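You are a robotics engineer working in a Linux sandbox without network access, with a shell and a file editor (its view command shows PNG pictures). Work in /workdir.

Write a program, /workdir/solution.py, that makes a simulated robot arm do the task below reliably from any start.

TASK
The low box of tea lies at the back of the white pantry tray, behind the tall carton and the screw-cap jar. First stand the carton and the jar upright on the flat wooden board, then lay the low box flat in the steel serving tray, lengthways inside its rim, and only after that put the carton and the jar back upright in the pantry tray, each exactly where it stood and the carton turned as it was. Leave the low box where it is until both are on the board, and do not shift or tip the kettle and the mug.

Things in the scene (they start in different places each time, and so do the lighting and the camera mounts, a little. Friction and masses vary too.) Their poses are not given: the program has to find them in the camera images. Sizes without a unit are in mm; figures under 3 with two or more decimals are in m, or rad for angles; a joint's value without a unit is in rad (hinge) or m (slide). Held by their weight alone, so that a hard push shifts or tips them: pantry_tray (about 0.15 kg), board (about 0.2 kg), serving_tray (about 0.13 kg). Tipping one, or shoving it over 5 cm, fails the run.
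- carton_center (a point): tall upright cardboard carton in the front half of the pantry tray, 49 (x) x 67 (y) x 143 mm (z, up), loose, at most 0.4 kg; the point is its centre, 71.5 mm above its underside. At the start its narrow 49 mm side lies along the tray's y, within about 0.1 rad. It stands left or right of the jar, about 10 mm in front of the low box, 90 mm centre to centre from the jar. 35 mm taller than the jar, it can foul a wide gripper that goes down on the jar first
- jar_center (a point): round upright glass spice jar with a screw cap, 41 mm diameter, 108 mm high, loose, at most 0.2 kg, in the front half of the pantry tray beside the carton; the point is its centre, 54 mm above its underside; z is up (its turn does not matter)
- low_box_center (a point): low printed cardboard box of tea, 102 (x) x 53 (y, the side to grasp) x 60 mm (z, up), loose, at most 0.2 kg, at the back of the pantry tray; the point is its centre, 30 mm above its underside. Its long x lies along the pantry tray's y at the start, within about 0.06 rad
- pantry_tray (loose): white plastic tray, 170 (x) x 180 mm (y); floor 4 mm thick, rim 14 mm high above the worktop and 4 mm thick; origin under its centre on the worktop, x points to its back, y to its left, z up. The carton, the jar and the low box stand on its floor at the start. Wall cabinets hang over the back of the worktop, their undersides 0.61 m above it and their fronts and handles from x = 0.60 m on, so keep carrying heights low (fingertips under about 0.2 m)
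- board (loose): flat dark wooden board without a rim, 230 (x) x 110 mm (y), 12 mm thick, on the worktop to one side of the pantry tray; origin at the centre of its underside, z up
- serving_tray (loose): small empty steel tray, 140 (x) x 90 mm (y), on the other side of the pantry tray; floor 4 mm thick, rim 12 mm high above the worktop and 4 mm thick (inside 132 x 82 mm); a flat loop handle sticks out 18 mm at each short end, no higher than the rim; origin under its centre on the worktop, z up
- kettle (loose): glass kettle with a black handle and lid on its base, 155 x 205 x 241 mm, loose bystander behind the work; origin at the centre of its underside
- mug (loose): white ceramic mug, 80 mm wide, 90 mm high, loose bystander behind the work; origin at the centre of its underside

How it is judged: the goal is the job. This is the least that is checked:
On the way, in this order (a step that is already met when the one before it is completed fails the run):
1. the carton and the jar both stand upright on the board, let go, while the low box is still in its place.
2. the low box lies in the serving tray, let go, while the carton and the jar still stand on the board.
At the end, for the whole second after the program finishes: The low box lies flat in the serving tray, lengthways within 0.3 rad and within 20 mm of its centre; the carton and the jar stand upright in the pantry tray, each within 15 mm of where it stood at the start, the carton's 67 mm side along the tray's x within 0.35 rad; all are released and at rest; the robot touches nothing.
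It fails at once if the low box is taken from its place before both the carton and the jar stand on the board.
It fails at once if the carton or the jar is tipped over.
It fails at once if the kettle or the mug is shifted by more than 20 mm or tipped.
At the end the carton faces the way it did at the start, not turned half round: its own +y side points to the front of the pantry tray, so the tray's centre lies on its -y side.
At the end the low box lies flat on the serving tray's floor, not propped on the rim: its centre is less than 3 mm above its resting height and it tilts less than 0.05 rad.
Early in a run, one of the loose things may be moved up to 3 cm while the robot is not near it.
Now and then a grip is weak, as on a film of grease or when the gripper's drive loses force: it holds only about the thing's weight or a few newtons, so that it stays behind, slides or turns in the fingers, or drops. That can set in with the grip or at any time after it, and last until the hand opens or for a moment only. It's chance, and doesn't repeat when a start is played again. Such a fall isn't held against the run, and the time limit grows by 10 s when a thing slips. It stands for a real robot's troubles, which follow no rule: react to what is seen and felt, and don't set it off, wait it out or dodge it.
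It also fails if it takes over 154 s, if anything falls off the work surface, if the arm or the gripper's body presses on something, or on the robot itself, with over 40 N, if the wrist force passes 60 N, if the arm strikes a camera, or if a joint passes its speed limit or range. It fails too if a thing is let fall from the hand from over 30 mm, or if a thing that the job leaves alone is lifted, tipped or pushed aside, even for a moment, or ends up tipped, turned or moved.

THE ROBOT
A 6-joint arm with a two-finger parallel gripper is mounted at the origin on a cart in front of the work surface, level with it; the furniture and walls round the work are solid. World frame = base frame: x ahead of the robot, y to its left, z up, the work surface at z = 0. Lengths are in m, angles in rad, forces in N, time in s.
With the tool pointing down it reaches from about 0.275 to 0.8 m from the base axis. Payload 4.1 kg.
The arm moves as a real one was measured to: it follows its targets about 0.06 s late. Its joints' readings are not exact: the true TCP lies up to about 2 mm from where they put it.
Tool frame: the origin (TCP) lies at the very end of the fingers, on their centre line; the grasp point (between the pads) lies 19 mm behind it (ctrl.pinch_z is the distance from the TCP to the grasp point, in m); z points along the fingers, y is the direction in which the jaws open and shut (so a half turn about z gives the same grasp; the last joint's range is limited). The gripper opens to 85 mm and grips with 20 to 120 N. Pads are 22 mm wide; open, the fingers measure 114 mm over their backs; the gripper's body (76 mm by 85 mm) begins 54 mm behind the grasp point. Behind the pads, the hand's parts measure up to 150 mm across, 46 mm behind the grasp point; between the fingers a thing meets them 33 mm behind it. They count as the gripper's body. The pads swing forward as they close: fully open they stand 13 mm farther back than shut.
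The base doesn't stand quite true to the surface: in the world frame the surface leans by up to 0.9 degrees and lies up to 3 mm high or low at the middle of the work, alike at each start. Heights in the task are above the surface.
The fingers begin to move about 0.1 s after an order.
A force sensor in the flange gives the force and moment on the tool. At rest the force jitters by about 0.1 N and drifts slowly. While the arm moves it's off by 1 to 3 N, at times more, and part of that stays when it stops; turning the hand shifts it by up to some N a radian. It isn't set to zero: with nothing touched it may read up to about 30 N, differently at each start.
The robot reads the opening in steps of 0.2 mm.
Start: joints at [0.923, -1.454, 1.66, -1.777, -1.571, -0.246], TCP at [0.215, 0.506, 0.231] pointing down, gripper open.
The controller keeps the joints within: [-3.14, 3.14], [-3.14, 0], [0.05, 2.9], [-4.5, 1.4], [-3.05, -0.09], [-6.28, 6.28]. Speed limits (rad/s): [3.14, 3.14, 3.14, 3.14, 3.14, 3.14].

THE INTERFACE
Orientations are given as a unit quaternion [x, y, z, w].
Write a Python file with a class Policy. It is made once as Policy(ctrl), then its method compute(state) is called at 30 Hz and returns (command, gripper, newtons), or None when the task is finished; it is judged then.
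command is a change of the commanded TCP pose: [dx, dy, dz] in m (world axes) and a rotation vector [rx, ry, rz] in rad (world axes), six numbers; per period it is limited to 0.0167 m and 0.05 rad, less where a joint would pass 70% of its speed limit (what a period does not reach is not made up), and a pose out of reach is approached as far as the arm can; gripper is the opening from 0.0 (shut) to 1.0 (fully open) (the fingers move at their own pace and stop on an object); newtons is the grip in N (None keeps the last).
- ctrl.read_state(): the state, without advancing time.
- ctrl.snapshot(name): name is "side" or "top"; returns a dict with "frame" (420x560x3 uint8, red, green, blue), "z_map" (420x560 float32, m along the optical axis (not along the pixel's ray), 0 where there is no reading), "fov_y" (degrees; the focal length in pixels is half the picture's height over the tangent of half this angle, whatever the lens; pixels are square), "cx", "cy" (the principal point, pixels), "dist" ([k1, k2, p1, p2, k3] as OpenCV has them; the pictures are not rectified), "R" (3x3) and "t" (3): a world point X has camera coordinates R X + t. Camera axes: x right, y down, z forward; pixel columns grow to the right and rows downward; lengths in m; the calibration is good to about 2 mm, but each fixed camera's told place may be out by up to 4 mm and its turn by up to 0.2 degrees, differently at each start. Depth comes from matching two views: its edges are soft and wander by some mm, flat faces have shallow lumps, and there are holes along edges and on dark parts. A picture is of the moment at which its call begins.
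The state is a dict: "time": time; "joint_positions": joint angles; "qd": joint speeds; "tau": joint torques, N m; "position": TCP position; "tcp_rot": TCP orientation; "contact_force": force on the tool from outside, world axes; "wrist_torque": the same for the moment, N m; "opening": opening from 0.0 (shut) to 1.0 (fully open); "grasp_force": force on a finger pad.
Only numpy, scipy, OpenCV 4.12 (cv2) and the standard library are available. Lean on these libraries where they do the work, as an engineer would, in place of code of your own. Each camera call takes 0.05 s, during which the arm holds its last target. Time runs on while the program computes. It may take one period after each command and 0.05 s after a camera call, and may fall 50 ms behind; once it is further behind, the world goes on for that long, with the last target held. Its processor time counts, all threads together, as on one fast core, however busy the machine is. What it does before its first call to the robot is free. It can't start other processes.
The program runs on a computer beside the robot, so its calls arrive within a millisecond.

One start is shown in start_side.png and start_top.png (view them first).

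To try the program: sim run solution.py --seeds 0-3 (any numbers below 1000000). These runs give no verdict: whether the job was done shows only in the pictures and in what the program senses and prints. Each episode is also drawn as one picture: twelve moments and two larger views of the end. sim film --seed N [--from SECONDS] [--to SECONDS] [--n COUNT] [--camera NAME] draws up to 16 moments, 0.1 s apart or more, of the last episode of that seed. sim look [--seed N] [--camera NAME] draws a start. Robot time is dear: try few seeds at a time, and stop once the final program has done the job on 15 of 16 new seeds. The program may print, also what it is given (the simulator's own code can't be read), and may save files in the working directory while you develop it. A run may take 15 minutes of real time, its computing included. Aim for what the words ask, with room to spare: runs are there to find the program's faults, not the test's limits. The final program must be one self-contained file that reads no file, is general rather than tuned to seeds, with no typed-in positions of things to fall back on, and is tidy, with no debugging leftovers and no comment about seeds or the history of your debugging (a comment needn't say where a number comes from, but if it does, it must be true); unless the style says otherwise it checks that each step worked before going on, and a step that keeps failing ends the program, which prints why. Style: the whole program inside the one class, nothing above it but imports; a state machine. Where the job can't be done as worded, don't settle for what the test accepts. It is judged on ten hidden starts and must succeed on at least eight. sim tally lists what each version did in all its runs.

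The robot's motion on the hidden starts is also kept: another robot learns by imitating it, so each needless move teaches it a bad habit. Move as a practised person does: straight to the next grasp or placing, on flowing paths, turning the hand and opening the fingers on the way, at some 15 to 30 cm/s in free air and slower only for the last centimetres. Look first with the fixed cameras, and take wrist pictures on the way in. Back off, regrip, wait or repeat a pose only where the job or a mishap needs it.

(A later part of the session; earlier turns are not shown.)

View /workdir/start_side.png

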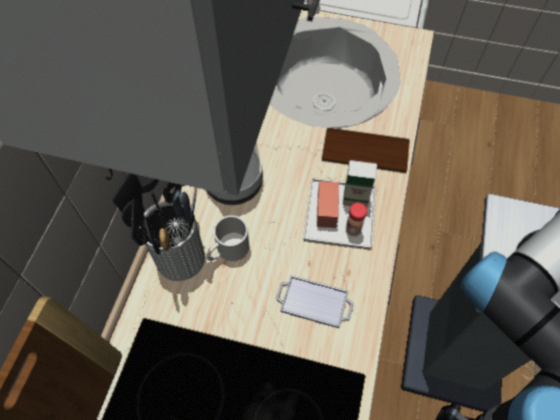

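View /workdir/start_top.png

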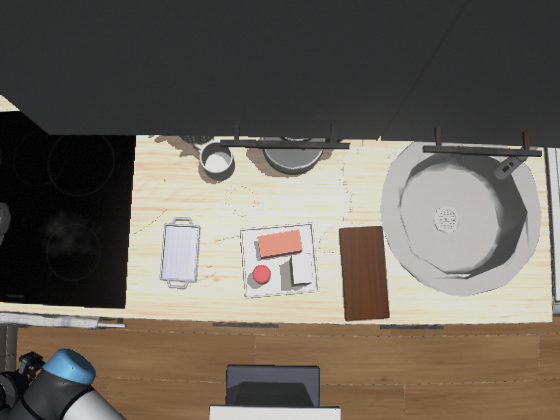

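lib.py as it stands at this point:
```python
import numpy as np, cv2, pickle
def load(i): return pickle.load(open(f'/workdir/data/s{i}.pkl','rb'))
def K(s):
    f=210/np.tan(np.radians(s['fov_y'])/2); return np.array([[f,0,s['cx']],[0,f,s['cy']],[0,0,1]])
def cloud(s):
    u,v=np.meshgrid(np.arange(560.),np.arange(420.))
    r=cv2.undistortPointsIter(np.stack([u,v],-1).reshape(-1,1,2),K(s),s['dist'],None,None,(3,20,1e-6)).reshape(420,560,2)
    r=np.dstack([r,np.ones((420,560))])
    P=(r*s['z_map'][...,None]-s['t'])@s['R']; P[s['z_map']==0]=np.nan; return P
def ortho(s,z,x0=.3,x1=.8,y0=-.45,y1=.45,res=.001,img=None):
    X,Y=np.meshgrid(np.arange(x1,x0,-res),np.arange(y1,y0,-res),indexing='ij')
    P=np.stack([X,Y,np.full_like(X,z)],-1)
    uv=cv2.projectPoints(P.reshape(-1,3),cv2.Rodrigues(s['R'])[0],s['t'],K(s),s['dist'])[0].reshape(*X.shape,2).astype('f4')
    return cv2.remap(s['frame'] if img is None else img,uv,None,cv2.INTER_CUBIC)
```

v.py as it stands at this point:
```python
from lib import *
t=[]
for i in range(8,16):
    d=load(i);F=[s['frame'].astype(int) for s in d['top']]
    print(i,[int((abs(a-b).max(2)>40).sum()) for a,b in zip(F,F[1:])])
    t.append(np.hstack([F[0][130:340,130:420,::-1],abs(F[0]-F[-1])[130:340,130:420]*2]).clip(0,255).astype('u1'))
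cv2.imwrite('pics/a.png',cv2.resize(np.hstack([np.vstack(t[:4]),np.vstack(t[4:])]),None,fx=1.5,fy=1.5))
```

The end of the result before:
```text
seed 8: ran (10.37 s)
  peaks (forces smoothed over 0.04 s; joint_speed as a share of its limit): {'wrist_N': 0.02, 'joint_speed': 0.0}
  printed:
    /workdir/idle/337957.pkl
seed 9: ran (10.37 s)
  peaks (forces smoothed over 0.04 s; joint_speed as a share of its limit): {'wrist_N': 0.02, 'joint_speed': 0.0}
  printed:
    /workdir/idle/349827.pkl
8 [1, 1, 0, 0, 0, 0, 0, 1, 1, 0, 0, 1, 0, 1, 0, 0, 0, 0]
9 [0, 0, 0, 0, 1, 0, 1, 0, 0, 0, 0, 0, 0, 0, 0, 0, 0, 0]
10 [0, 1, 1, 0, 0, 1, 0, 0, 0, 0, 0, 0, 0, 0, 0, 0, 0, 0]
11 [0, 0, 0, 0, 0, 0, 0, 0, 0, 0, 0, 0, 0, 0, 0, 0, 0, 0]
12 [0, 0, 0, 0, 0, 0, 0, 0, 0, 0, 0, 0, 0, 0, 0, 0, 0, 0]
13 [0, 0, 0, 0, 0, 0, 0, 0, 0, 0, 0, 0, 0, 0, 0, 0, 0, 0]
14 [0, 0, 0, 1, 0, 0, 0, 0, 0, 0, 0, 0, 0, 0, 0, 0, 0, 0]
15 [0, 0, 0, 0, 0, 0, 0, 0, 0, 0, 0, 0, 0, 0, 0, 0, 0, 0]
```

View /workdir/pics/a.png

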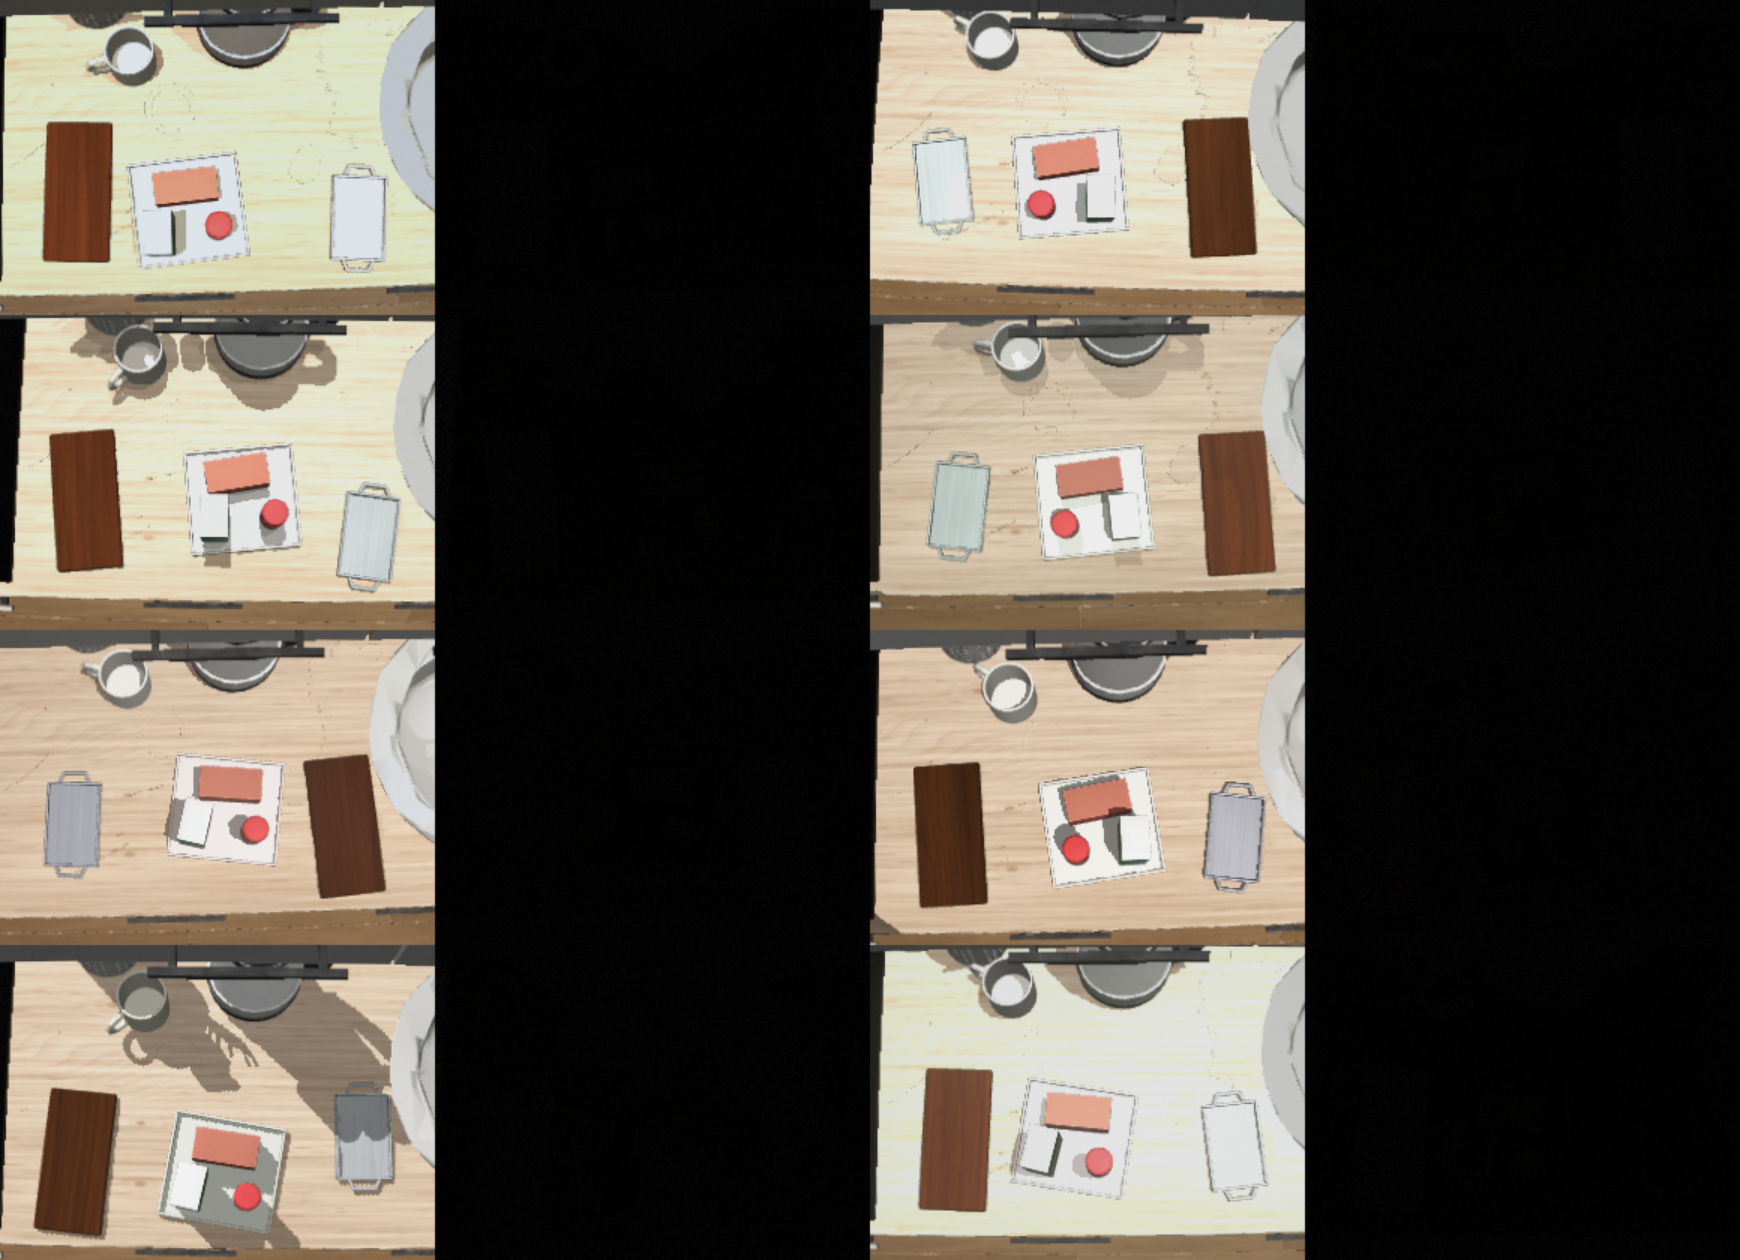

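```bash
cd /workdir; cat > solution.py <<'E'
from types import SimpleNamespace

import cv2
import numpy as np
from scipy.spatial.transform import Rotation


class Policy:
    """Clears the carton and the jar, serves the tea box, and puts the two back.

    A state machine; each state is a method that returns the next state:

        survey -> reach -> grip -> carry -> release -> reach ... -> withdraw -> check

    A mishap leads through withdraw and check back to reach. A pose is
    [x, y, heading of the long side]; heights are measured from the worktop.
    """

    PERIOD = 1 / 30
    STEPS = (("carton", "board"), ("jar", "board"), ("box", "serving"),
             ("jar", "pantry"), ("carton", "pantry"))
    ITEMS = ("box", "jar", "carton")
    SIZE = {"carton": (0.067, 0.049), "jar": (0.041, 0.041), "box": (0.102, 0.053),
            "board": (0.230, 0.110), "pantry": (0.170, 0.180), "serving": (0.140, 0.090)}
    # What the cameras see of each thing (top face or middle of the rim), and how high.
    OUTLINE = {"carton": (0.066, 0.043), "jar": (0.040, 0.040), "box": (0.101, 0.051),
               "board": (0.230, 0.110), "pantry": (0.166, 0.176), "serving": (0.136, 0.086)}
    HEIGHT = {"carton": 0.143, "jar": 0.108, "box": 0.060,
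              "board": 0.012, "pantry": 0.010, "serving": 0.008}
    FLOOR = {"board": 0.012, "pantry": 0.004, "serving": 0.004}
    RIM = 0.014
    BOARD_SLOT = {"carton": 0.052, "jar": -0.056}
    GRIP_DEPTH = {"carton": 0.037, "jar": 0.037, "box": 0.040}
    STROKE = 0.085
    GRIP_FORCE = 30.0
    TOUCH_FORCE = 7.0
    BUMP_FORCE = 18.0
    FREE_SPEED, CARRY_SPEED, TOUCH_SPEED = 0.30, 0.24, 0.02
    ACCELERATION = 0.9
    TURN_RATE = 1.35
    MAX_TRIES = 4

    def __init__(self, ctrl):
        cv2.setNumThreads(1)
        self.ctrl = ctrl
        self.cameras = {}
        self.slope = np.zeros(2)
        self.middle = np.zeros(2)
        self.pose = {}
        self.home = {}
        self.unconfirmed = {}      # item -> hand pose at which it was let go
        self.offset = np.zeros(2)  # hand position minus camera position of a thing
        self.offset_samples = []
        self.step = 0
        self.tries = [0] * len(self.STEPS)
        self.opening = 1.0
        self.target = None         # commanded x, y, z and heading of the hand
        self.state = self._survey

    def compute(self, state):
        self.sensed = state
        self.force = np.asarray(state["contact_force"])
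        if self.target is None:
            axis = Rotation.from_quat(state["tcp_rot"]).apply([1, 0, 0])
            self.target = np.append(state["position"], np.arctan2(axis[1], axis[0]))
        before = self.target.copy()
        self.state = self.state()
        if self.state is None:
            return None
        dx, dy, dz, turn = self.target - before
        return np.array([dx, dy, dz, 0, 0, turn]), self.opening, self.GRIP_FORCE

    # ------------------------------------------------------------------ states

    def _survey(self):
        """Find everything and remember where the carton and the jar stand."""
        for _ in range(self.MAX_TRIES):
            missing = self._find_all([self._view("top"), self._view("side")])
            if missing is None:
                for item in ("carton", "jar"):
                    self.home[item] = self._relative(self.pose["pantry"], self.pose[item])
                return self._begin_reach()
        return self._give_up(f"cannot find the {missing}")

    def _begin_reach(self):
        if self.step == len(self.STEPS):
            return self._begin_withdraw()
        self.item, self.support = self.STEPS[self.step]
        self.opening = 1.0
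        self.rest_force = self.force
        self.route = self._free_route(self._grasp_pose())
        self.glance_due = self._distance_left() > 0.35
        return self._reach

    def _reach(self):
        """Bring the open hand round the item; on a long way, see that it is still there."""
        if np.linalg.norm(self.force - self.rest_force) > self.BUMP_FORCE:
            return self._mishap(f"the hand met something on its way to the {self.item}")
        if self.glance_due and self._distance_left() < 0.22:
            self.glance_due = False
            self._steer_to_item()
        if self._advance():
            return self._reach
        self.opening = 0.0
        self.since = self.sensed["time"]
        self.looked = False
        self.widths = []
        return self._grip

    def _grip(self):
        """Close the fingers; meanwhile check the step before and find the destination."""
        if not self.looked:
            self.looked = True
            self._look([self.support] + [n for n in self.unconfirmed if n != self.item])
            if self.step > 0 and not self._last_step_holds():
                return self._mishap("the last item is not seen in its place")
            return self._grip
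        self.widths.append(self._width())
        settled = len(self.widths) > 2 and np.ptp(self.widths[-3:]) < 0.0005
        if settled and self.sensed["grasp_force"] > 1.0:
            if abs(self._width() - self.SIZE[self.item][1]) < 0.010:
                return self._begin_carry()
        if self.sensed["time"] - self.since > 1.5:
            return self._mishap(f"the fingers did not close on the {self.item}")
        return self._grip

    def _begin_carry(self):
        self.held_width = self._width()
        self.goal = self._destination(self.item, self.support)
        self.route = self._carry_route()
        self.forces = [self.force]
        return self._carry

    def _carry(self):
        """Lift the item, take it across and lower it until it is felt to stand."""
        if self._width() < self.held_width - 0.008:
            self._note_let_go()
            return self._mishap(f"the {self.item} slipped out of the fingers")
        self.forces.append(self.force)
        change = self.force - np.median(self.forces[-15:], axis=0)
        lowering = self._distance_left() < 0.002
        if lowering and change[2] > self.TOUCH_FORCE:
            self.target[2] = self.sensed["position"][2]
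            return self._begin_release()
        if np.linalg.norm(change) > self.BUMP_FORCE:
            return self._give_up(f"the {self.item} struck something on the way")
        if self._advance():
            return self._carry
        return self._begin_release()

    def _begin_release(self):
        self._note_let_go()
        self.opening = 1.0
        self.since = self.sensed["time"]
        self.looked = False
        self.step += 1
        return self._release

    def _release(self):
        """Open the fingers; meanwhile find the next item."""
        if not self.looked and self.step < len(self.STEPS):
            self.looked = True
            self._look([self.STEPS[self.step][0]])
        elif self._width() > self.held_width + 0.014:
            return self._begin_reach()
        elif self.sensed["time"] - self.since > 3.0:
            return self._give_up("the fingers do not open")
        return self._release

    def _mishap(self, reason):
        if not self._may_retry(reason):
            return None
        self.target[:3] = self.sensed["position"]
        self.opening = 1.0
        self.since = self.sensed["time"]
        return self._let_go

    def _let_go(self):
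        if self.sensed["opening"] > 0.9:
            return self._begin_withdraw()
        if self.sensed["time"] - self.since > 3.0:
            return self._give_up("the fingers do not open")
        return self._let_go

    def _begin_withdraw(self):
        away = self.target[:2] - self.cameras["side"].eye[:2]
        spot = self.target[:2] + 0.13 * away / np.linalg.norm(away)
        self.route = self._free_route(np.array([*spot, 0.195, self.target[3]]))
        return self._withdraw

    def _withdraw(self):
        """Take the hand up and out of the cameras' line of sight."""
        return self._withdraw if self._advance() else self._check

    def _check(self):
        """Look at everything, then finish or take up the step that is still open."""
        self._look(list(self.FLOOR) + list(self.ITEMS))
        if self.unconfirmed:
            reason = f"cannot see the {' or the '.join(self.unconfirmed)} upright anywhere"
            return self._check if self._may_retry(reason) else None
        if self.step > 0 and not self._last_step_holds():
            self.step -= 1
            if not self._may_retry(f"the {self.STEPS[self.step][0]} is out of place"):
                return None
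        if self.step == len(self.STEPS):
            print("Done: the tea is served, the carton and the jar are back.")
            return None
        return self._begin_reach()

    def _may_retry(self, reason):
        step = min(self.step, len(self.STEPS) - 1)
        self.tries[step] += 1
        if self.tries[step] > self.MAX_TRIES:
            self._give_up(reason)
            return False
        print(f"Trying again: {reason}.")
        return True

    @staticmethod
    def _give_up(reason):
        print(f"Stopped: {reason}.")

    # ------------------------------------------------------------ the job's places

    def _destination(self, item, support):
        base = self.pose[support]
        if support == "pantry":
            return self._absolute(base, self.home[item])
        if support == "board":
            spot = self._absolute(base, [self.BOARD_SLOT[item], 0, 0])
            return np.append(spot[:2], self.pose[item][2])
        return base.copy()

    def _last_step_holds(self):
        item, support = self.STEPS[self.step - 1]
        if item in self.unconfirmed:
            return False
        error = self._relative(self._destination(item, support), self.pose[item])
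        turned = item != "jar" and abs(self._nearest_heading(error[2], 0)) > 0.15
        return not turned and np.abs(error[:2]).max() < (0.022 if support == "board" else 0.009)

    def _grasp_pose(self):
        pose = self.pose[self.item]
        return self._hand_pose(pose, self._hand_heading(pose))

    def _hand_heading(self, pose):
        """The jar is held so that the hand's narrow side faces a carton next to it."""
        heading = pose[2]
        if self.item == "jar":
            dx, dy = self.pose["carton"][:2] - pose[:2]
            heading = np.arctan2(dy, dx) if np.hypot(dx, dy) < 0.15 else self.target[3]
        return self._nearest_heading(heading, self.target[3] / 2)

    def _hand_pose(self, pose, heading):
        """Where the hand is when it holds the current item standing at this pose."""
        height = self._floor(pose) + self.HEIGHT[self.item] - self.GRIP_DEPTH[self.item]
        return np.array([*(pose[:2] + self.offset), self._worktop(pose) + height, heading])

    def _note_let_go(self):
        hand = np.append(self.sensed["position"][:2], self.target[3])
        heading = self._nearest_heading(hand[2], self.pose[self.item][2])
        self.pose[self.item] = np.append(hand[:2] - self.offset, heading)
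        self.unconfirmed[self.item] = hand if self._width() > self.held_width - 0.002 else None

    def _learn_offset(self, hand, pose):
        """An item is let go centred between the jaws, which shows the cameras' error."""
        across = self._turn(hand[2])[:, 1]
        error = across @ (hand[:2] - pose[:2])
        if abs(error) < 0.010:
            self.offset_samples.append([*across, error])
            rows = np.vstack([self.offset_samples, 0.4 * np.eye(2, 3)])
            self.offset = np.linalg.lstsq(rows[:, :2], rows[:, 2], rcond=None)[0]

    def _worktop(self, point):
        return self.slope @ (point[:2] - self.middle)

    def _floor(self, point):
        for name, floor in self.FLOOR.items():
            if name in self.pose and self._gap(name, point[:2]) <= 0:
                return floor
        return 0.0 if "pantry" in self.pose else self.FLOOR["pantry"]

    def _top(self, name, pose):
        return self.HEIGHT[name] + (self._floor(pose) if name in self.ITEMS else 0)

    def _gap(self, name, points):
        """Distance from points to a thing's footprint."""
        pose, half = self.pose[name], np.array(self.SIZE[name]) / 2
        local = np.abs((points - pose[:2]) @ self._turn(pose[2]))
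        if name == "jar":
            return np.linalg.norm(local, axis=-1) - half[0]
        return np.linalg.norm(np.maximum(local - half, 0), axis=-1)

    # ------------------------------------------------------------------ motion

    def _width(self):
        return self.sensed["opening"] * self.STROKE

    def _distance_left(self):
        return np.linalg.norm(self.route[-1, :2] - self.target[:2]) if len(self.route) else 0.0

    def _advance(self):
        if not len(self.route):
            return False
        self.target, self.route = self.route[0].copy(), self.route[1:]
        return True

    def _steer_to_item(self):
        """Bend the rest of the route if the item has been moved."""
        view = self._view("top")
        spot = self._find_top_face(view, self.item)
        if spot is not None and np.linalg.norm(spot[:2] - self.pose[self.item][:2]) > 0.006:
            self._track([view], self.item)
            ramp = self._ease(np.linspace(0, 2, len(self.route)))
            self.route = self.route + np.outer(ramp, self._grasp_pose() - self.route[-1])

    def _free_route(self, end):
        """An arch for the empty hand, over the items along its way."""
        track = np.linspace(self.target[:2], end[:2], 40)
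        tops = [self._tallest(part, self.ITEMS, 0.065) for part in (track[:20], track[20:])]
        clear = [self._worktop(p) + top + 0.005 for p, top in zip(track[[0, -1]], tops)]
        path = self._arch(track, end, clear, max(clear) + 0.03)
        near_end = np.linalg.norm(path[:, :3] - end[:3], axis=1)
        return self._timed(path, np.minimum(self.FREE_SPEED, 0.07 + 3 * near_end))

    def _carry_route(self):
        """A low arch for the held item that ends a little below its resting height."""
        heading = self._hand_heading(self.goal)
        if self.item == "carton":
            heading = self.target[3] + self.goal[2] - self.pose["carton"][2]
        end = self._hand_pose(self.goal, heading)
        others = [n for n in self.ITEMS if n != self.item]
        length, width = self.SIZE[self.item]
        radius = (width if self.item == "jar" else np.hypot(length, width)) / 2
        track = self._detour(end[:2], [n for n in others if n != "box"], radius + 0.014)
        hang = self.HEIGHT[self.item] - self.GRIP_DEPTH[self.item]
        under = max(self._tallest(track, others, radius + 0.008) + 0.005, self.RIM + 0.028)
        clear = [self._worktop(p) + under + hang for p in track[[0, -1]]]
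        path = self._arch(track, end - [0, 0, 0.012, 0], clear, max(clear) + 0.02)
        above = np.linalg.norm(path[:, :2] - end[:2], axis=1) + np.maximum(path[:, 2] - end[2], 0)
        return self._timed(path, np.clip(3.5 * above, self.TOUCH_SPEED, self.CARRY_SPEED))

    def _tallest(self, track, names, margin):
        return max([self._top(n, self.pose[n]) for n in names
                    if self._gap(n, track - self.offset).min() < margin], default=self.RIM)

    def _detour(self, end, obstacles, margin):
        """The shortest curve round the obstacles, bowed away from the worktop's front edge."""
        start = self.target[:2]
        bends = [start + along * (end - start) + [back, 0]
                 for back in np.arange(0, 0.2, 0.01) for along in (0.5, 0.3, 0.7, 0.1, 0.9)]
        tracks = np.array([self._bezier(start, bend, end) for bend in bends])
        cost = np.linalg.norm(np.diff(tracks, axis=1), axis=2).sum(axis=1)
        for name in obstacles:
            gaps = self._gap(name, tracks - self.offset)
            wanted = min(margin, gaps[0, 0], gaps[0, -1])
            cost += 100 * np.maximum(wanted - gaps.min(axis=1), 0)
        return tracks[np.argmin(cost)]

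    def _arch(self, track, end, clear, cruise):
        """Up, along the track and down to the end; plumb below the two clear heights."""
        start = self.target
        along = self._arc_length(track)
        span = max(along[-1], 1e-6)
        cruise = max(cruise, start[2], end[2])
        leave, arrive = max(clear[0], start[2]), max(clear[1], end[2])
        corner = min(span / 2, 0.10)
        profile = np.vstack([
            np.linspace([0, start[2]], [0, leave], 40),
            self._bezier([0, leave], [0, cruise], [corner, cruise]),
            np.linspace([corner, cruise], [span - corner, cruise], 80),
            self._bezier([span - corner, cruise], [span, cruise], [span, arrive]),
            np.linspace([span, arrive], [span, end[2]], 80)])
        s, z = profile.T
        heading = start[3] + (end[3] - start[3]) * self._ease(s / span)
        x, y = (np.interp(s, along, axis) for axis in track.T)
        path = np.column_stack([x, y, z, heading])
        travel = self._arc_length(path * [1, 1, 1, 0.05])
        return self._resample(path, travel, np.linspace(0, travel[-1], int(travel[-1] / 0.002) + 3))

    def _timed(self, path, speed_limit):
        """One pose a period, within the limits on speed, turning and acceleration."""
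        scaled = path * [1, 1, 1, 0.05]
        travel = self._arc_length(scaled)
        tangent = np.gradient(scaled, travel, axis=0)
        curvature = np.linalg.norm(np.gradient(tangent, travel, axis=0), axis=1)
        curvature = np.convolve(curvature, np.ones(3) / 3, "same")
        turning = np.abs(np.gradient(path[:, 3], travel))
        squared = np.minimum.reduce([speed_limit ** 2,
                                     1.5 * self.ACCELERATION / (curvature + 1e-9),
                                     (self.TURN_RATE / (turning + 1e-9)) ** 2])
        squared[[0, -1]] = 0
        gain = 2 * self.ACCELERATION * travel
        squared = np.minimum.accumulate(squared - gain) + gain
        squared = np.minimum.accumulate((squared + gain)[::-1])[::-1] - gain
        speed = np.sqrt(np.maximum(squared, 0))
        times = np.append(0, np.cumsum(2 * np.diff(travel) / (speed[1:] + speed[:-1])))
        ticks = np.linspace(0, times[-1], int(times[-1] / self.PERIOD) + 2)[1:]
        return self._resample(path, travel, CubicHermiteSpline(times, travel, speed)(ticks))

    # ------------------------------------------------------------------ vision

    def _view(self, name):
        """An undistorted picture, with each pixel's height above the worktop."""
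        shot = self.ctrl.snapshot(name)
        if name not in self.cameras:
            self.cameras[name] = self._calibrate(shot)
        camera = self.cameras[name]
        depth = cv2.remap(shot["z_map"], *camera.maps, cv2.INTER_NEAREST)
        height = np.where(depth > 0, depth * camera.rise + camera.altitude, -1).astype(np.float32)
        colour = cv2.remap(shot["frame"], *camera.maps, cv2.INTER_LINEAR)
        return SimpleNamespace(camera=camera, height=cv2.medianBlur(height, 3),
                               colour=cv2.log(colour.astype(np.float32) + 30))

    def _calibrate(self, shot):
        """A camera's geometry, and the worktop's plane as its own depth shows it."""
        rows, cols = shot["z_map"].shape
        focal = rows / 2 / np.tan(np.radians(shot["fov_y"]) / 2)
        lens = np.array([[focal, 0, shot["cx"]], [0, focal, shot["cy"]], [0, 0, 1]])
        maps = cv2.initUndistortRectifyMap(lens, shot["dist"], None, lens, (cols, rows), cv2.CV_32FC1)
        eye = -shot["R"].T @ shot["t"]
        u, v = np.meshgrid(np.arange(cols), np.arange(rows))
        rays = np.dstack([u, v, np.ones(u.shape)]) @ (np.linalg.inv(lens).T @ shot["R"])
        depth = cv2.remap(shot["z_map"], *maps, cv2.INTER_NEAREST)
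        points = (rays[::3, ::3] * depth[::3, ::3, None] + eye).reshape(-1, 3)
        in_reach = (points[:, 0] > 0.275) & (np.linalg.norm(points, axis=1) < 0.8)
        points = points[in_reach & (np.abs(points[:, 2]) < 0.03)]
        basis = np.column_stack([points[:, :2], np.ones(len(points))])
        plane = np.array([0, 0, np.median(points[:, 2])])
        for _ in range(5):
            flat = np.abs(basis @ plane - points[:, 2]) < 0.006
            plane = np.linalg.lstsq(basis[flat], points[flat, 2], rcond=None)[0]
        normal = np.append(-plane[:2], 1)
        return SimpleNamespace(maps=maps, eye=eye, slope=plane[:2], shift=np.zeros(2),
                               projection=lens @ np.column_stack([shot["R"], shot["t"]]),
                               rise=(rays @ normal).astype(np.float32),
                               altitude=float(eye @ normal - plane[2]),
                               middle=points[flat, :2].mean(axis=0))

    def _find_all(self, views):
        """Search the whole worktop. Returns the name of a thing not found, if any."""
        top, side = views
        self.pose = {}
        self.slope = (top.camera.slope + side.camera.slope) / 2
        self.middle = top.camera.middle
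        top.camera.shift = side.camera.shift = np.zeros(2)
        for name in self.ITEMS:
            if not self._track([top], name):
                return name
        box = self.pose["box"]
        centre = (2 * box + self.pose["jar"] + self.pose["carton"])[:2] / 4
        guess = np.append(centre, self._nearest_heading(box[2] + np.pi / 2, 0))
        if not self._track([top], "pantry", guess):
            return "pantry tray"
        for name in ("board", "serving"):
            guess, _ = self._match([top], name, self.pose["pantry"], (0.12, 0.42),
                                   np.arange(-0.7, 0.71, 0.07), 0.003, avoid=list(self.pose))
            if not self._track([top], name, guess):
                return name
        # Each camera is told a little wrong: settle on a frame between the two.
        gaps = [self._match([side], name, pose, (0.02, 0.02), [0], 0.001)[0][:2] - pose[:2]
                for name, pose in self.pose.items()]
        gap = np.median(gaps, axis=0)
        top.camera.shift, side.camera.shift = -0.4 * gap, 0.6 * gap
        for name, pose in self.pose.items():
            self.pose[name] = self._refine(views, name, pose + [*(0.4 * gap), 0])[0]
        return None

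    def _look(self, names):
        views = [self._view("top"), self._view("side")]
        for name in names:
            if self._track(views, name) and name in self.unconfirmed:
                hand = self.unconfirmed.pop(name)
                if hand is not None:
                    self._learn_offset(hand, self.pose[name])

    def _track(self, views, name, guess=None):
        """Update a thing's pose from the views that show it. Returns whether any does."""
        known = self.pose.get(name)
        if name in self.ITEMS:
            faces = (self._find_top_face(view, name) for view in views)
            guess = next((face for face in faces if face is not None), None)
            if guess is None:
                return False
        else:
            guess, _ = self._match(views, name, known if guess is None else guess,
                                   (0.04, 0.04), np.arange(-0.2, 0.21, 0.05), 0.002)
        views = [view for view in views if self._shows(view, name, guess)]
        if not views:
            return False
        pose, score = self._refine(views, name, guess)
        if name in self.FLOOR and score < 0.2:
            return False
        pose[2] = self._nearest_heading(pose[2], 0 if known is None else known[2])
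        self.pose[name] = pose
        return True

    def _find_top_face(self, view, name):
        """The rough pose of the patch that has an item's height and size, or None."""
        cell, half = 0.003, np.array([90, 170])
        level = self.HEIGHT[name] + 0.006
        frame = np.append(self.pose.get("pantry", self.middle)[:2], 0)
        height = self._rectify(view, view.height, frame, level, half, cell)
        mask = cv2.morphologyEx(np.uint8(np.abs(height - level) < 0.016), cv2.MORPH_OPEN, np.ones((3, 3)))
        best, least = None, 0.028
        for contour in cv2.findContours(mask, cv2.RETR_EXTERNAL, cv2.CHAIN_APPROX_SIMPLE)[0]:
            centre, sides, angle = cv2.minAreaRect(contour)
            size = (np.sort(sides)[::-1] + 1) * cell
            misfit = np.abs(size - self.OUTLINE[name]).sum()
            if misfit < least and cv2.contourArea(contour) > 0.65 * sides[0] * sides[1]:
                heading = np.radians(angle + (90 if sides[0] < sides[1] else 0))
                best, least = np.append(frame[:2] + (centre - half) * cell, heading), misfit
        return best

    def _shows(self, view, name, pose):
        """Whether most of a thing is in plain sight."""
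        level = self._top(name, pose)
        half = np.int32(np.array(self.OUTLINE[name]) / 2 / 0.003)
        height = self._rectify(view, view.height, pose, level, half, 0.003)
        return np.mean(np.abs(height - level) < 0.02) > (0.4 if name == "pantry" else 0.55)

    def _refine(self, views, name, pose):
        coarse, fine = np.arange(-0.2, 0.21, 0.05), np.arange(-0.03, 0.031, 0.015)
        if name in ("carton", "box"):
            pose, _ = self._match(views, name, pose, (0.008, 0.008), coarse, 0.001)
        if name == "jar":
            return self._match(views, name, pose, (0.008, 0.008), [0], 0.001)
        return self._match(views, name, pose, (0.003, 0.003), fine, 0.001)

    def _match(self, views, name, guess, reach, turns, cell, avoid=()):
        """The pose near a guess at which a thing's outline lies best on the pictures' edges."""
        template = self._outline(name, cell)
        reach = np.int32(np.round(np.array(reach) / cell))
        half = reach + np.array(template.shape[1::-1]) // 2
        level = self._top(name, guess)
        shifts = np.dstack(np.meshgrid(*(np.arange(-r, r + 1) * cell for r in reach)))
        best, most = guess, -np.inf
        for turn in turns:
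            frame = guess + [0, 0, turn]
            edges = sum(self._edges(view, frame, level, half, cell) for view in views)
            score = cv2.matchTemplate(edges, template, cv2.TM_CCORR) / len(views)
            centres = frame[:2] + shifts @ self._turn(frame[2]).T
            for other in avoid:
                score[self._gap(other, centres) < self.SIZE[name][1] / 2] = -1
            peak = np.unravel_index(np.argmax(score), score.shape)
            if score[peak] > most:
                best, most = np.append(centres[peak], frame[2]), score[peak]
        return best, most

    def _outline(self, name, cell):
        """Weights for the edges across and along a thing, in two channels."""
        a, b = np.array(self.OUTLINE[name]) / 2
        counts = (int((side + 0.005) / cell) for side in (a, b))
        x, y = np.meshgrid(*(np.abs(np.arange(-n, n + 1)) * cell for n in counts))
        blur = max(0.002, cell)
        if name == "jar":
            ring = np.exp(-((np.hypot(x, y) - a) / blur) ** 2)
            weights = np.dstack([ring * x ** 2, ring * y ** 2])
        else:
            weights = np.dstack([np.exp(-((x - a) / blur) ** 2) * (y < b) / b,
                                 np.exp(-((y - b) / blur) ** 2) * (x < a) / a])
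        return np.float32(weights / weights.sum())

    def _edges(self, view, frame, level, half, cell):
        """Edge strength (0 to 1) along a frame's two axes, where nothing taller hides it."""
        colour = self._rectify(view, view.colour, frame, level, half, cell)
        slopes = (cv2.Sobel(colour, -1, *order, scale=0.001 / (8 * cell)) for order in ((1, 0), (0, 1)))
        x, y = (cv2.transform(slope * slope, np.ones((1, 3))) for slope in slopes)
        contrast = np.sqrt(x + y) + 1e-6
        visible = self._rectify(view, view.height, frame, level, half, cell) < level + 0.025
        weight = visible / (contrast * (contrast + 0.04))
        return np.dstack([x * weight, y * weight])

    def _rectify(self, view, image, frame, level, half, cell):
        """An image laid out on a grid about a pose, at a height above the worktop."""
        axes = self._turn(frame[2]) * cell
        corner = frame[:2] + view.camera.shift - axes @ half
        grid = np.vstack([np.column_stack([axes, corner]),
                          [*(self.slope @ axes), self._worktop(corner) + level], [0, 0, 1]])
        sampling = cv2.INTER_LINEAR if image.ndim == 3 else cv2.INTER_NEAREST
        return cv2.warpPerspective(image, view.camera.projection @ grid, tuple(map(int, 2 * half + 1)),
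                                   flags=sampling | cv2.WARP_INVERSE_MAP)

    # ---------------------------------------------------------------- geometry

    @staticmethod
    def _turn(angle):
        return np.array([[np.cos(angle), -np.sin(angle)], [np.sin(angle), np.cos(angle)]])

    def _relative(self, base, pose):
        return np.append((pose[:2] - base[:2]) @ self._turn(base[2]), pose[2] - base[2])

    def _absolute(self, base, pose):
        return base + np.append(self._turn(base[2]) @ pose[:2], pose[2])

    @staticmethod
    def _nearest_heading(heading, reference):
        """The heading, give or take half turns, that is nearest to a reference."""
        return heading - np.pi * np.round((heading - reference) / np.pi)

    @staticmethod
    def _ease(share):
        share = np.clip(share, 0, 1)
        return share ** 2 * (3 - 2 * share)

    @staticmethod
    def _bezier(start, bend, end):
        t = np.linspace(0, 1, 100)[:, None]
        return (1 - t) ** 2 * start + 2 * t * (1 - t) * bend + t ** 2 * end

    @staticmethod
    def _arc_length(points):
        return np.append(0, np.cumsum(np.linalg.norm(np.diff(points, axis=0), axis=1)))

    @staticmethod
    def _resample(points, given, wanted):
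        return np.column_stack([np.interp(wanted, given, column) for column in points.T])
E
sed -i 's/^from scipy.spatial.transform/from scipy.interpolate import CubicHermiteSpline\n&/' solution.py
cat > off.py <<'E'
from lib import *
import time,sys
from solution import Policy
np.set_printoptions(precision=4,suppress=True,linewidth=200)
class C:
    def __init__(s,d): s.d=d; s.k=0
    def snapshot(s,n): return s.d[n][s.k]
def draw(p,s,box,f=2.2):
    im=cv2.resize(s['frame'][...,::-1],None,fx=f,fy=f,interpolation=cv2.INTER_CUBIC)
    for n,q in p.pose.items():
        a,b=np.array(p.OUTLINE[n])/2
        c=np.array([[a,b],[a,-b],[-a,-b],[-a,b]])@p._turn(q[2]).T+q[:2]+p.cameras['top'].shift
        X=np.c_[c,np.full(4,p._top(n,q)+p._worktop(q))]
        uv=cv2.projectPoints(X,cv2.Rodrigues(s['R'])[0],s['t'],K(s),s['dist'])[0]
        cv2.polylines(im,[np.int32(((uv+.5)*f-.5)*16)],True,(255,0,0),1,cv2.LINE_AA,4)
    a,b,c,d=[int(v*f) for v in box]; return im[a:b,c:d]
if __name__=='__main__':
  T=[]
  for i in range(16):
    d=load(i);c=C(d);p=Policy(c);t=time.process_time();V=[p._view('top'),p._view('side')]
    r=p._find_all(V);print(i,r,round(time.process_time()-t,2),'slope',p.slope,p.middle,'gap',p.cameras['side'].shift/.6)
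    P=dict(p.pose);T.append(draw(p,d['top'][0],(200,330,135,415)));c.k=1;t=time.process_time();p._look(list(P));t=time.process_time()-t
    for n in P:
        a=[p._refine([v],n,P[n]) for v in V]
        print('   %8s'%n,P[n],'again',(p.pose[n]-P[n]).round(3),'side-top',(a[1][0]-a[0][0]).round(3),'%.2f %.2f'%(a[0][1],a[1][1]),[int(p._shows(v,n,P[n])) for v in V], [None if (f:=p._find_top_face(v,n)) is None else (f-P[n])[:2].round(3).tolist() for v in V] if n in p.ITEMS else '')
  print(t)
  T+=T[:2];cv2.imwrite('pics/a.png',np.vstack([np.hstack(T[k:k+3]) for k in range(0,18,3)]))
E
python3 off.py
```

View /workdir/pics/a.png

```text
0 jar 0.1 slope [-0.0074  0.0084] [0.532  0.0788] gap [0. 0.]
        box [ 0.5451 -0.007   1.4408] again [-0.003  0.001  0.02 ] side-top [-0.007  0.008  0.   ] 0.69 0.63 [1, 1] [[0.002, -0.001], [-0.007, 0.015]]
1 jar 0.09 slope [-0.0084  0.0085] [0.5285 0.0411] gap [0. 0.]
        box [ 0.5144  0.0421 -1.3408] again [ 0.002 -0.    -0.008] side-top [ 0.005 -0.005 -0.015] 0.67 0.67 [1, 1] [[-0.0, 0.001], [0.004, 0.001]]
2 jar 0.09 slope [-0.0035  0.0096] [0.5351 0.0643] gap [0. 0.]
        box [ 0.5591  0.0403 -1.5058] again [0.001 0.001 0.   ] side-top [0.001 0.009 0.   ] 0.68 0.67 [1, 1] [[-0.0, -0.0], [0.003, 0.014]]
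3 None 1.08 slope [-0.0041  0.0055] [0.5271 0.059 ] gap [-0.0007  0.0026]
        box [ 0.5618 -0.0175  1.5358] again [ 0.    -0.001 -0.006] side-top [-0.    -0.002  0.   ] 0.74 0.69 [1, 1] [[-0.002, 0.0], [-0.0, 0.005]]
        jar [0.4949 0.0341 0.    ] again [ 0.001 -0.     1.571] side-top [0.002 0.001 0.   ] 0.61 0.58 [0, 1] [[-0.004, -0.002], [-0.002, 0.009]]
     carton [ 0.4885 -0.0569 -0.15  ] again [-0.    -0.001 -0.   ] side-top [-0.001 -0.004 -0.03 ] 0.56 0.74 [1, 1] [[-0.002, 0.005], [-0.002, 0.01]]
     pantry [ 0.5228 -0.0127 -0.07  ] again [ 0.  0. -0.] side-top [-0.003 -0.001  0.   ] 0.54 0.47 [1, 1] 
      board [ 0.5126 -0.2093  0.085 ] again [ 0.  0. -0.] side-top [-0.     0.001  0.   ] 0.83 0.73 [1, 1] 
    serving [ 0.5166  0.2491 -0.035 ] again [ 0.  0. -0.] side-top [0.004 0.001 0.   ] 0.62 0.52 [1, 1] 
4 carton 0.07 slope [-0.0117  0.0093] [0.5259 0.0525] gap [0. 0.]
        box [ 0.5084  0.0105 -1.4301] again [ 0.002  0.001 -0.019] side-top [0.006 0.001 0.   ] 0.64 0.64 [1, 1] [[-0.001, -0.0], [0.006, 0.006]]
        jar [ 0.4429 -0.0395  0.    ] again [0. 0. 0.] side-top [0.006 0.002 0.   ] 0.59 0.55 [1, 0] [[-0.004, -0.001], [0.007, 0.012]]
5 jar 0.07 slope [-0.0082  0.01  ] [0.5298 0.0403] gap [0. 0.]
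        box [0.5519 0.0526 1.5451] again [0.    0.001 0.011] side-top [0.001 0.001 0.   ] 0.67 0.67 [1, 1] [[-0.001, 0.001], [0.002, 0.006]]
6 None 1.05 slope [-0.0047  0.0091] [0.5312 0.0336] gap [0.0022 0.008 ]
        box [ 0.5376 -0.0007 -1.5558] again [0.    0.    0.013] side-top [-0.002 -0.003  0.   ] 0.67 0.65 [1, 1] [[-0.001, 0.003], [0.001, 0.005]]
        jar [ 0.4645 -0.0362  1.5708] again [ 0. -0.  0.] side-top [-0.002  0.     0.   ] 0.57 0.57 [1, 1] [[0.003, 0.001], [-0.003, 0.004]]
     carton [ 0.4719  0.0507 -0.18  ] again [0.001 0.001 0.03 ] side-top [0.002 0.001 0.   ] 0.55 0.63 [1, 1] [[0.0, 0.001], [0.003, 0.006]]
     pantry [ 0.5024  0.0038 -0.05  ] again [ 0.  0. -0.] side-top [-0.001 -0.003  0.   ] 0.51 0.49 [1, 1] 
      board [ 0.5301  0.253  -0.035 ] again [ 0.  0. -0.] side-top [ 0.     0.    -0.015] 0.83 0.83 [1, 1] 
    serving [ 0.4479  0.42   -0.005 ] again [ 0.  0. -0.] side-top [0.001 0.    0.015] 0.52 0.57 [1, 1] 
7 jar 0.09 slope [-0.004   0.0089] [0.5283 0.0622] gap [0. 0.]
        box [0.5436 0.058  1.4527] again [-0.001 -0.     0.007] side-top [-0.003  0.002  0.015] 0.71 0.66 [1, 1] [[0.001, -0.001], [-0.005, 0.01]]
8 jar 0.1 slope [-0.0087  0.0091] [0.5288 0.0461] gap [0. 0.]
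        box [ 0.5228  0.0686 -1.4642] again [ 0.001 -0.003 -0.016] side-top [ 0.001 -0.005 -0.035] 0.66 0.62 [1, 1] [[0.001, 0.002], [-0.001, 0.002]]
9 None 1.09 slope [-0.0049  0.0096] [0.5335 0.0345] gap [-0.0041  0.0079]
        box [ 0.5617  0.0127 -1.3998] again [ 0.001 -0.001  0.006] side-top [ 0.    -0.001  0.03 ] 0.67 0.62 [1, 1] [[-0.003, -0.0], [0.002, 0.003]]
        jar [ 0.4954 -0.0453  0.    ] again [ 0.001 -0.     0.   ] side-top [0.    0.001 0.   ] 0.58 0.55 [1, 0] [[0.001, -0.005], [-0.001, 0.006]]
     carton [ 0.4879  0.0452 -0.015 ] again [ 0.001 -0.001  0.03 ] side-top [ 0.001 -0.001  0.035] 0.57 0.57 [1, 1] [[-0.004, 0.002], [-0.002, 0.004]]
     pantry [0.5251 0.0019 0.1059] again [-0.001  0.005 -0.   ] side-top [-0.001 -0.002  0.015] 0.58 0.49 [1, 1] 
      board [0.5197 0.2595 0.1059] again [ 0.  0. -0.] side-top [-0.001  0.001  0.   ] 0.84 0.80 [1, 1] 
    serving [ 0.4661 -0.2016 -0.1341] again [-0.001 -0.006 -0.   ] side-top [0.001 0.001 0.015] 0.61 0.56 [1, 1] 
10 None 1.1 slope [-0.0074  0.0094] [0.5284 0.0498] gap [-0.001   0.0076]
        box [ 0.5638 -0.0125  1.4858] again [-0.     0.    -0.015] side-top [-0.001 -0.003 -0.015] 0.66 0.64 [1, 1] [[-0.001, 0.002], [-0.004, 0.003]]
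        jar [ 0.487  -0.0467  0.    ] again [0. 0. 0.] side-top [0. 0. 0.] 0.57 0.52 [1, 1] [[-0.001, 0.002], [0.0, 0.008]]
     carton [ 0.4995  0.0437 -0.2537] again [ 0.    -0.001  0.009] side-top [ 0.001 -0.     0.035] 0.65 0.65 [1, 1] [[-0.003, 0.001], [-0.005, 0.004]]
     pantry [ 0.5264 -0.0001 -0.135 ] again [ 0.  0. -0.] side-top [-0.001  0.004  0.015] 0.54 0.38 [1, 1] 
      board [ 0.4935 -0.1983  0.075 ] again [ 0.  0. -0.] side-top [0.001 0.001 0.   ] 0.83 0.76 [1, 1] 
    serving [0.4475 0.4229 0.    ] again [ 0.     0.    -0.015] side-top [ 0.     0.    -0.015] 0.51 0.52 [1, 1] 
11 jar 0.1 slope [-0.01  0.01] [0.526  0.0466] gap [0. 0.]
        box [0.5057 0.0134 1.4289] again [0.    0.    0.004] side-top [0.011 0.002 0.   ] 0.68 0.56 [1, 1] [[-0.002, -0.002], [0.011, 0.007]]
12 None 1.11 slope [-0.0034  0.009 ] [0.5316 0.0603] gap [0.0004 0.001 ]
        box [ 0.5618  0.0517 -1.3959] again [-0. -0. -0.] side-top [ 0.001 -0.001 -0.015] 0.68 0.67 [1, 1] [[-0.002, -0.0], [0.001, 0.003]]
        jar [0.4837 0.0852 1.5708] again [0. 0. 0.] side-top [-0.001  0.     0.   ] 0.59 0.60 [0, 1] [[0.003, -0.002], [0.002, 0.012]]
     carton [ 0.4957 -0.0048  0.015 ] again [-0.002 -0.     0.035] side-top [-0.002 -0.     0.015] 0.56 0.52 [1, 1] [[-0.003, -0.002], [0.0, 0.006]]
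     pantry [0.5231 0.0447 0.1049] again [-0.     0.001 -0.   ] side-top [-0.004 -0.003  0.   ] 0.53 0.44 [1, 1] 
      board [ 0.5256 -0.2022  0.0699] again [ 0.  0. -0.] side-top [-0.     0.001  0.   ] 0.84 0.82 [1, 1] 
    serving [ 0.4471  0.4218 -0.0001] again [ 0.001 -0.    -0.015] side-top [-0.002  0.001  0.03 ] 0.54 0.57 [1, 1] 
13 None 1.12 slope [-0.0079  0.0075] [0.5319 0.0596] gap [-0.005   0.0009]
        box [ 0.5389  0.0301 -1.4464] again [-0.     0.    -0.009] side-top [ 0.001 -0.002 -0.015] 0.70 0.64 [1, 1] [[0.001, -0.002], [0.002, 0.003]]
        jar [0.4644 0.0675 1.5708] again [-0.001  0.     0.   ] side-top [0. 0. 0.] 0.59 0.58 [1, 1] [[0.002, -0.002], [0.002, 0.007]]
     carton [ 0.4725 -0.0219  0.08  ] again [-0.001 -0.001  0.005] side-top [0.001 0.    0.015] 0.57 0.60 [1, 1] [[-0.0, 0.0], [-0.002, 0.006]]
     pantry [0.5006 0.0247 0.0894] again [ 0.  0. -0.] side-top [-0.003 -0.001  0.   ] 0.55 0.45 [1, 1] 
      board [ 0.4959 -0.2054  0.0344] again [ 0.  0. -0.] side-top [-0.     0.002  0.   ] 0.82 0.80 [1, 1] 
    serving [ 0.4473  0.42   -0.0006] again [-0.    -0.001 -0.015] side-top [-0.     0.002  0.045] 0.50 0.57 [1, 1] 
14 None 1.34 slope [-0.0067  0.0085] [0.5265 0.0522] gap [ 0.0045 -0.0034]
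        box [ 0.557   0.0139 -1.3983] again [0. 0. 0.] side-top [ 0.    -0.002  0.   ] 0.62 0.64 [1, 1] [[0.001, -0.001], [-0.001, 0.01]]
        jar [0.4788 0.0483 1.5708] again [-0.    -0.     1.571] side-top [0.001 0.001 0.   ] 0.59 0.58 [1, 1] [[0.003, 0.001], [0.001, 0.008]]
     carton [ 0.4904 -0.0391  0.02  ] again [ 0.001 -0.    -0.005] side-top [-0.001 -0.     0.   ] 0.58 0.65 [1, 1] [[-0.001, 0.001], [0.0, 0.006]]
     pantry [0.5247 0.0102 0.1225] again [-0.001 -0.    -0.   ] side-top [ 0.002 -0.001  0.015] 0.54 0.56 [1, 1] 
      board [0.5129 0.2539 0.0525] again [ 0.  0. -0.] side-top [0.001 0.003 0.   ] 0.84 0.83 [1, 1] 
    serving [ 0.4992 -0.2077 -0.1375] again [ 0.  0. -0.] side-top [-0.001 -0.002 -0.015] 0.63 0.53 [1, 1] 
15 jar 0.1 slope [-0.0091  0.0091] [0.53   0.0416] gap [0. 0.]
        box [0.5479 0.0469 1.4808] again [-0.002  0.    -0.025] side-top [-0.004  0.001 -0.035] 0.62 0.67 [1, 1] [[-0.0, -0.001], [-0.007, 0.008]]
0.052433474999999063
```

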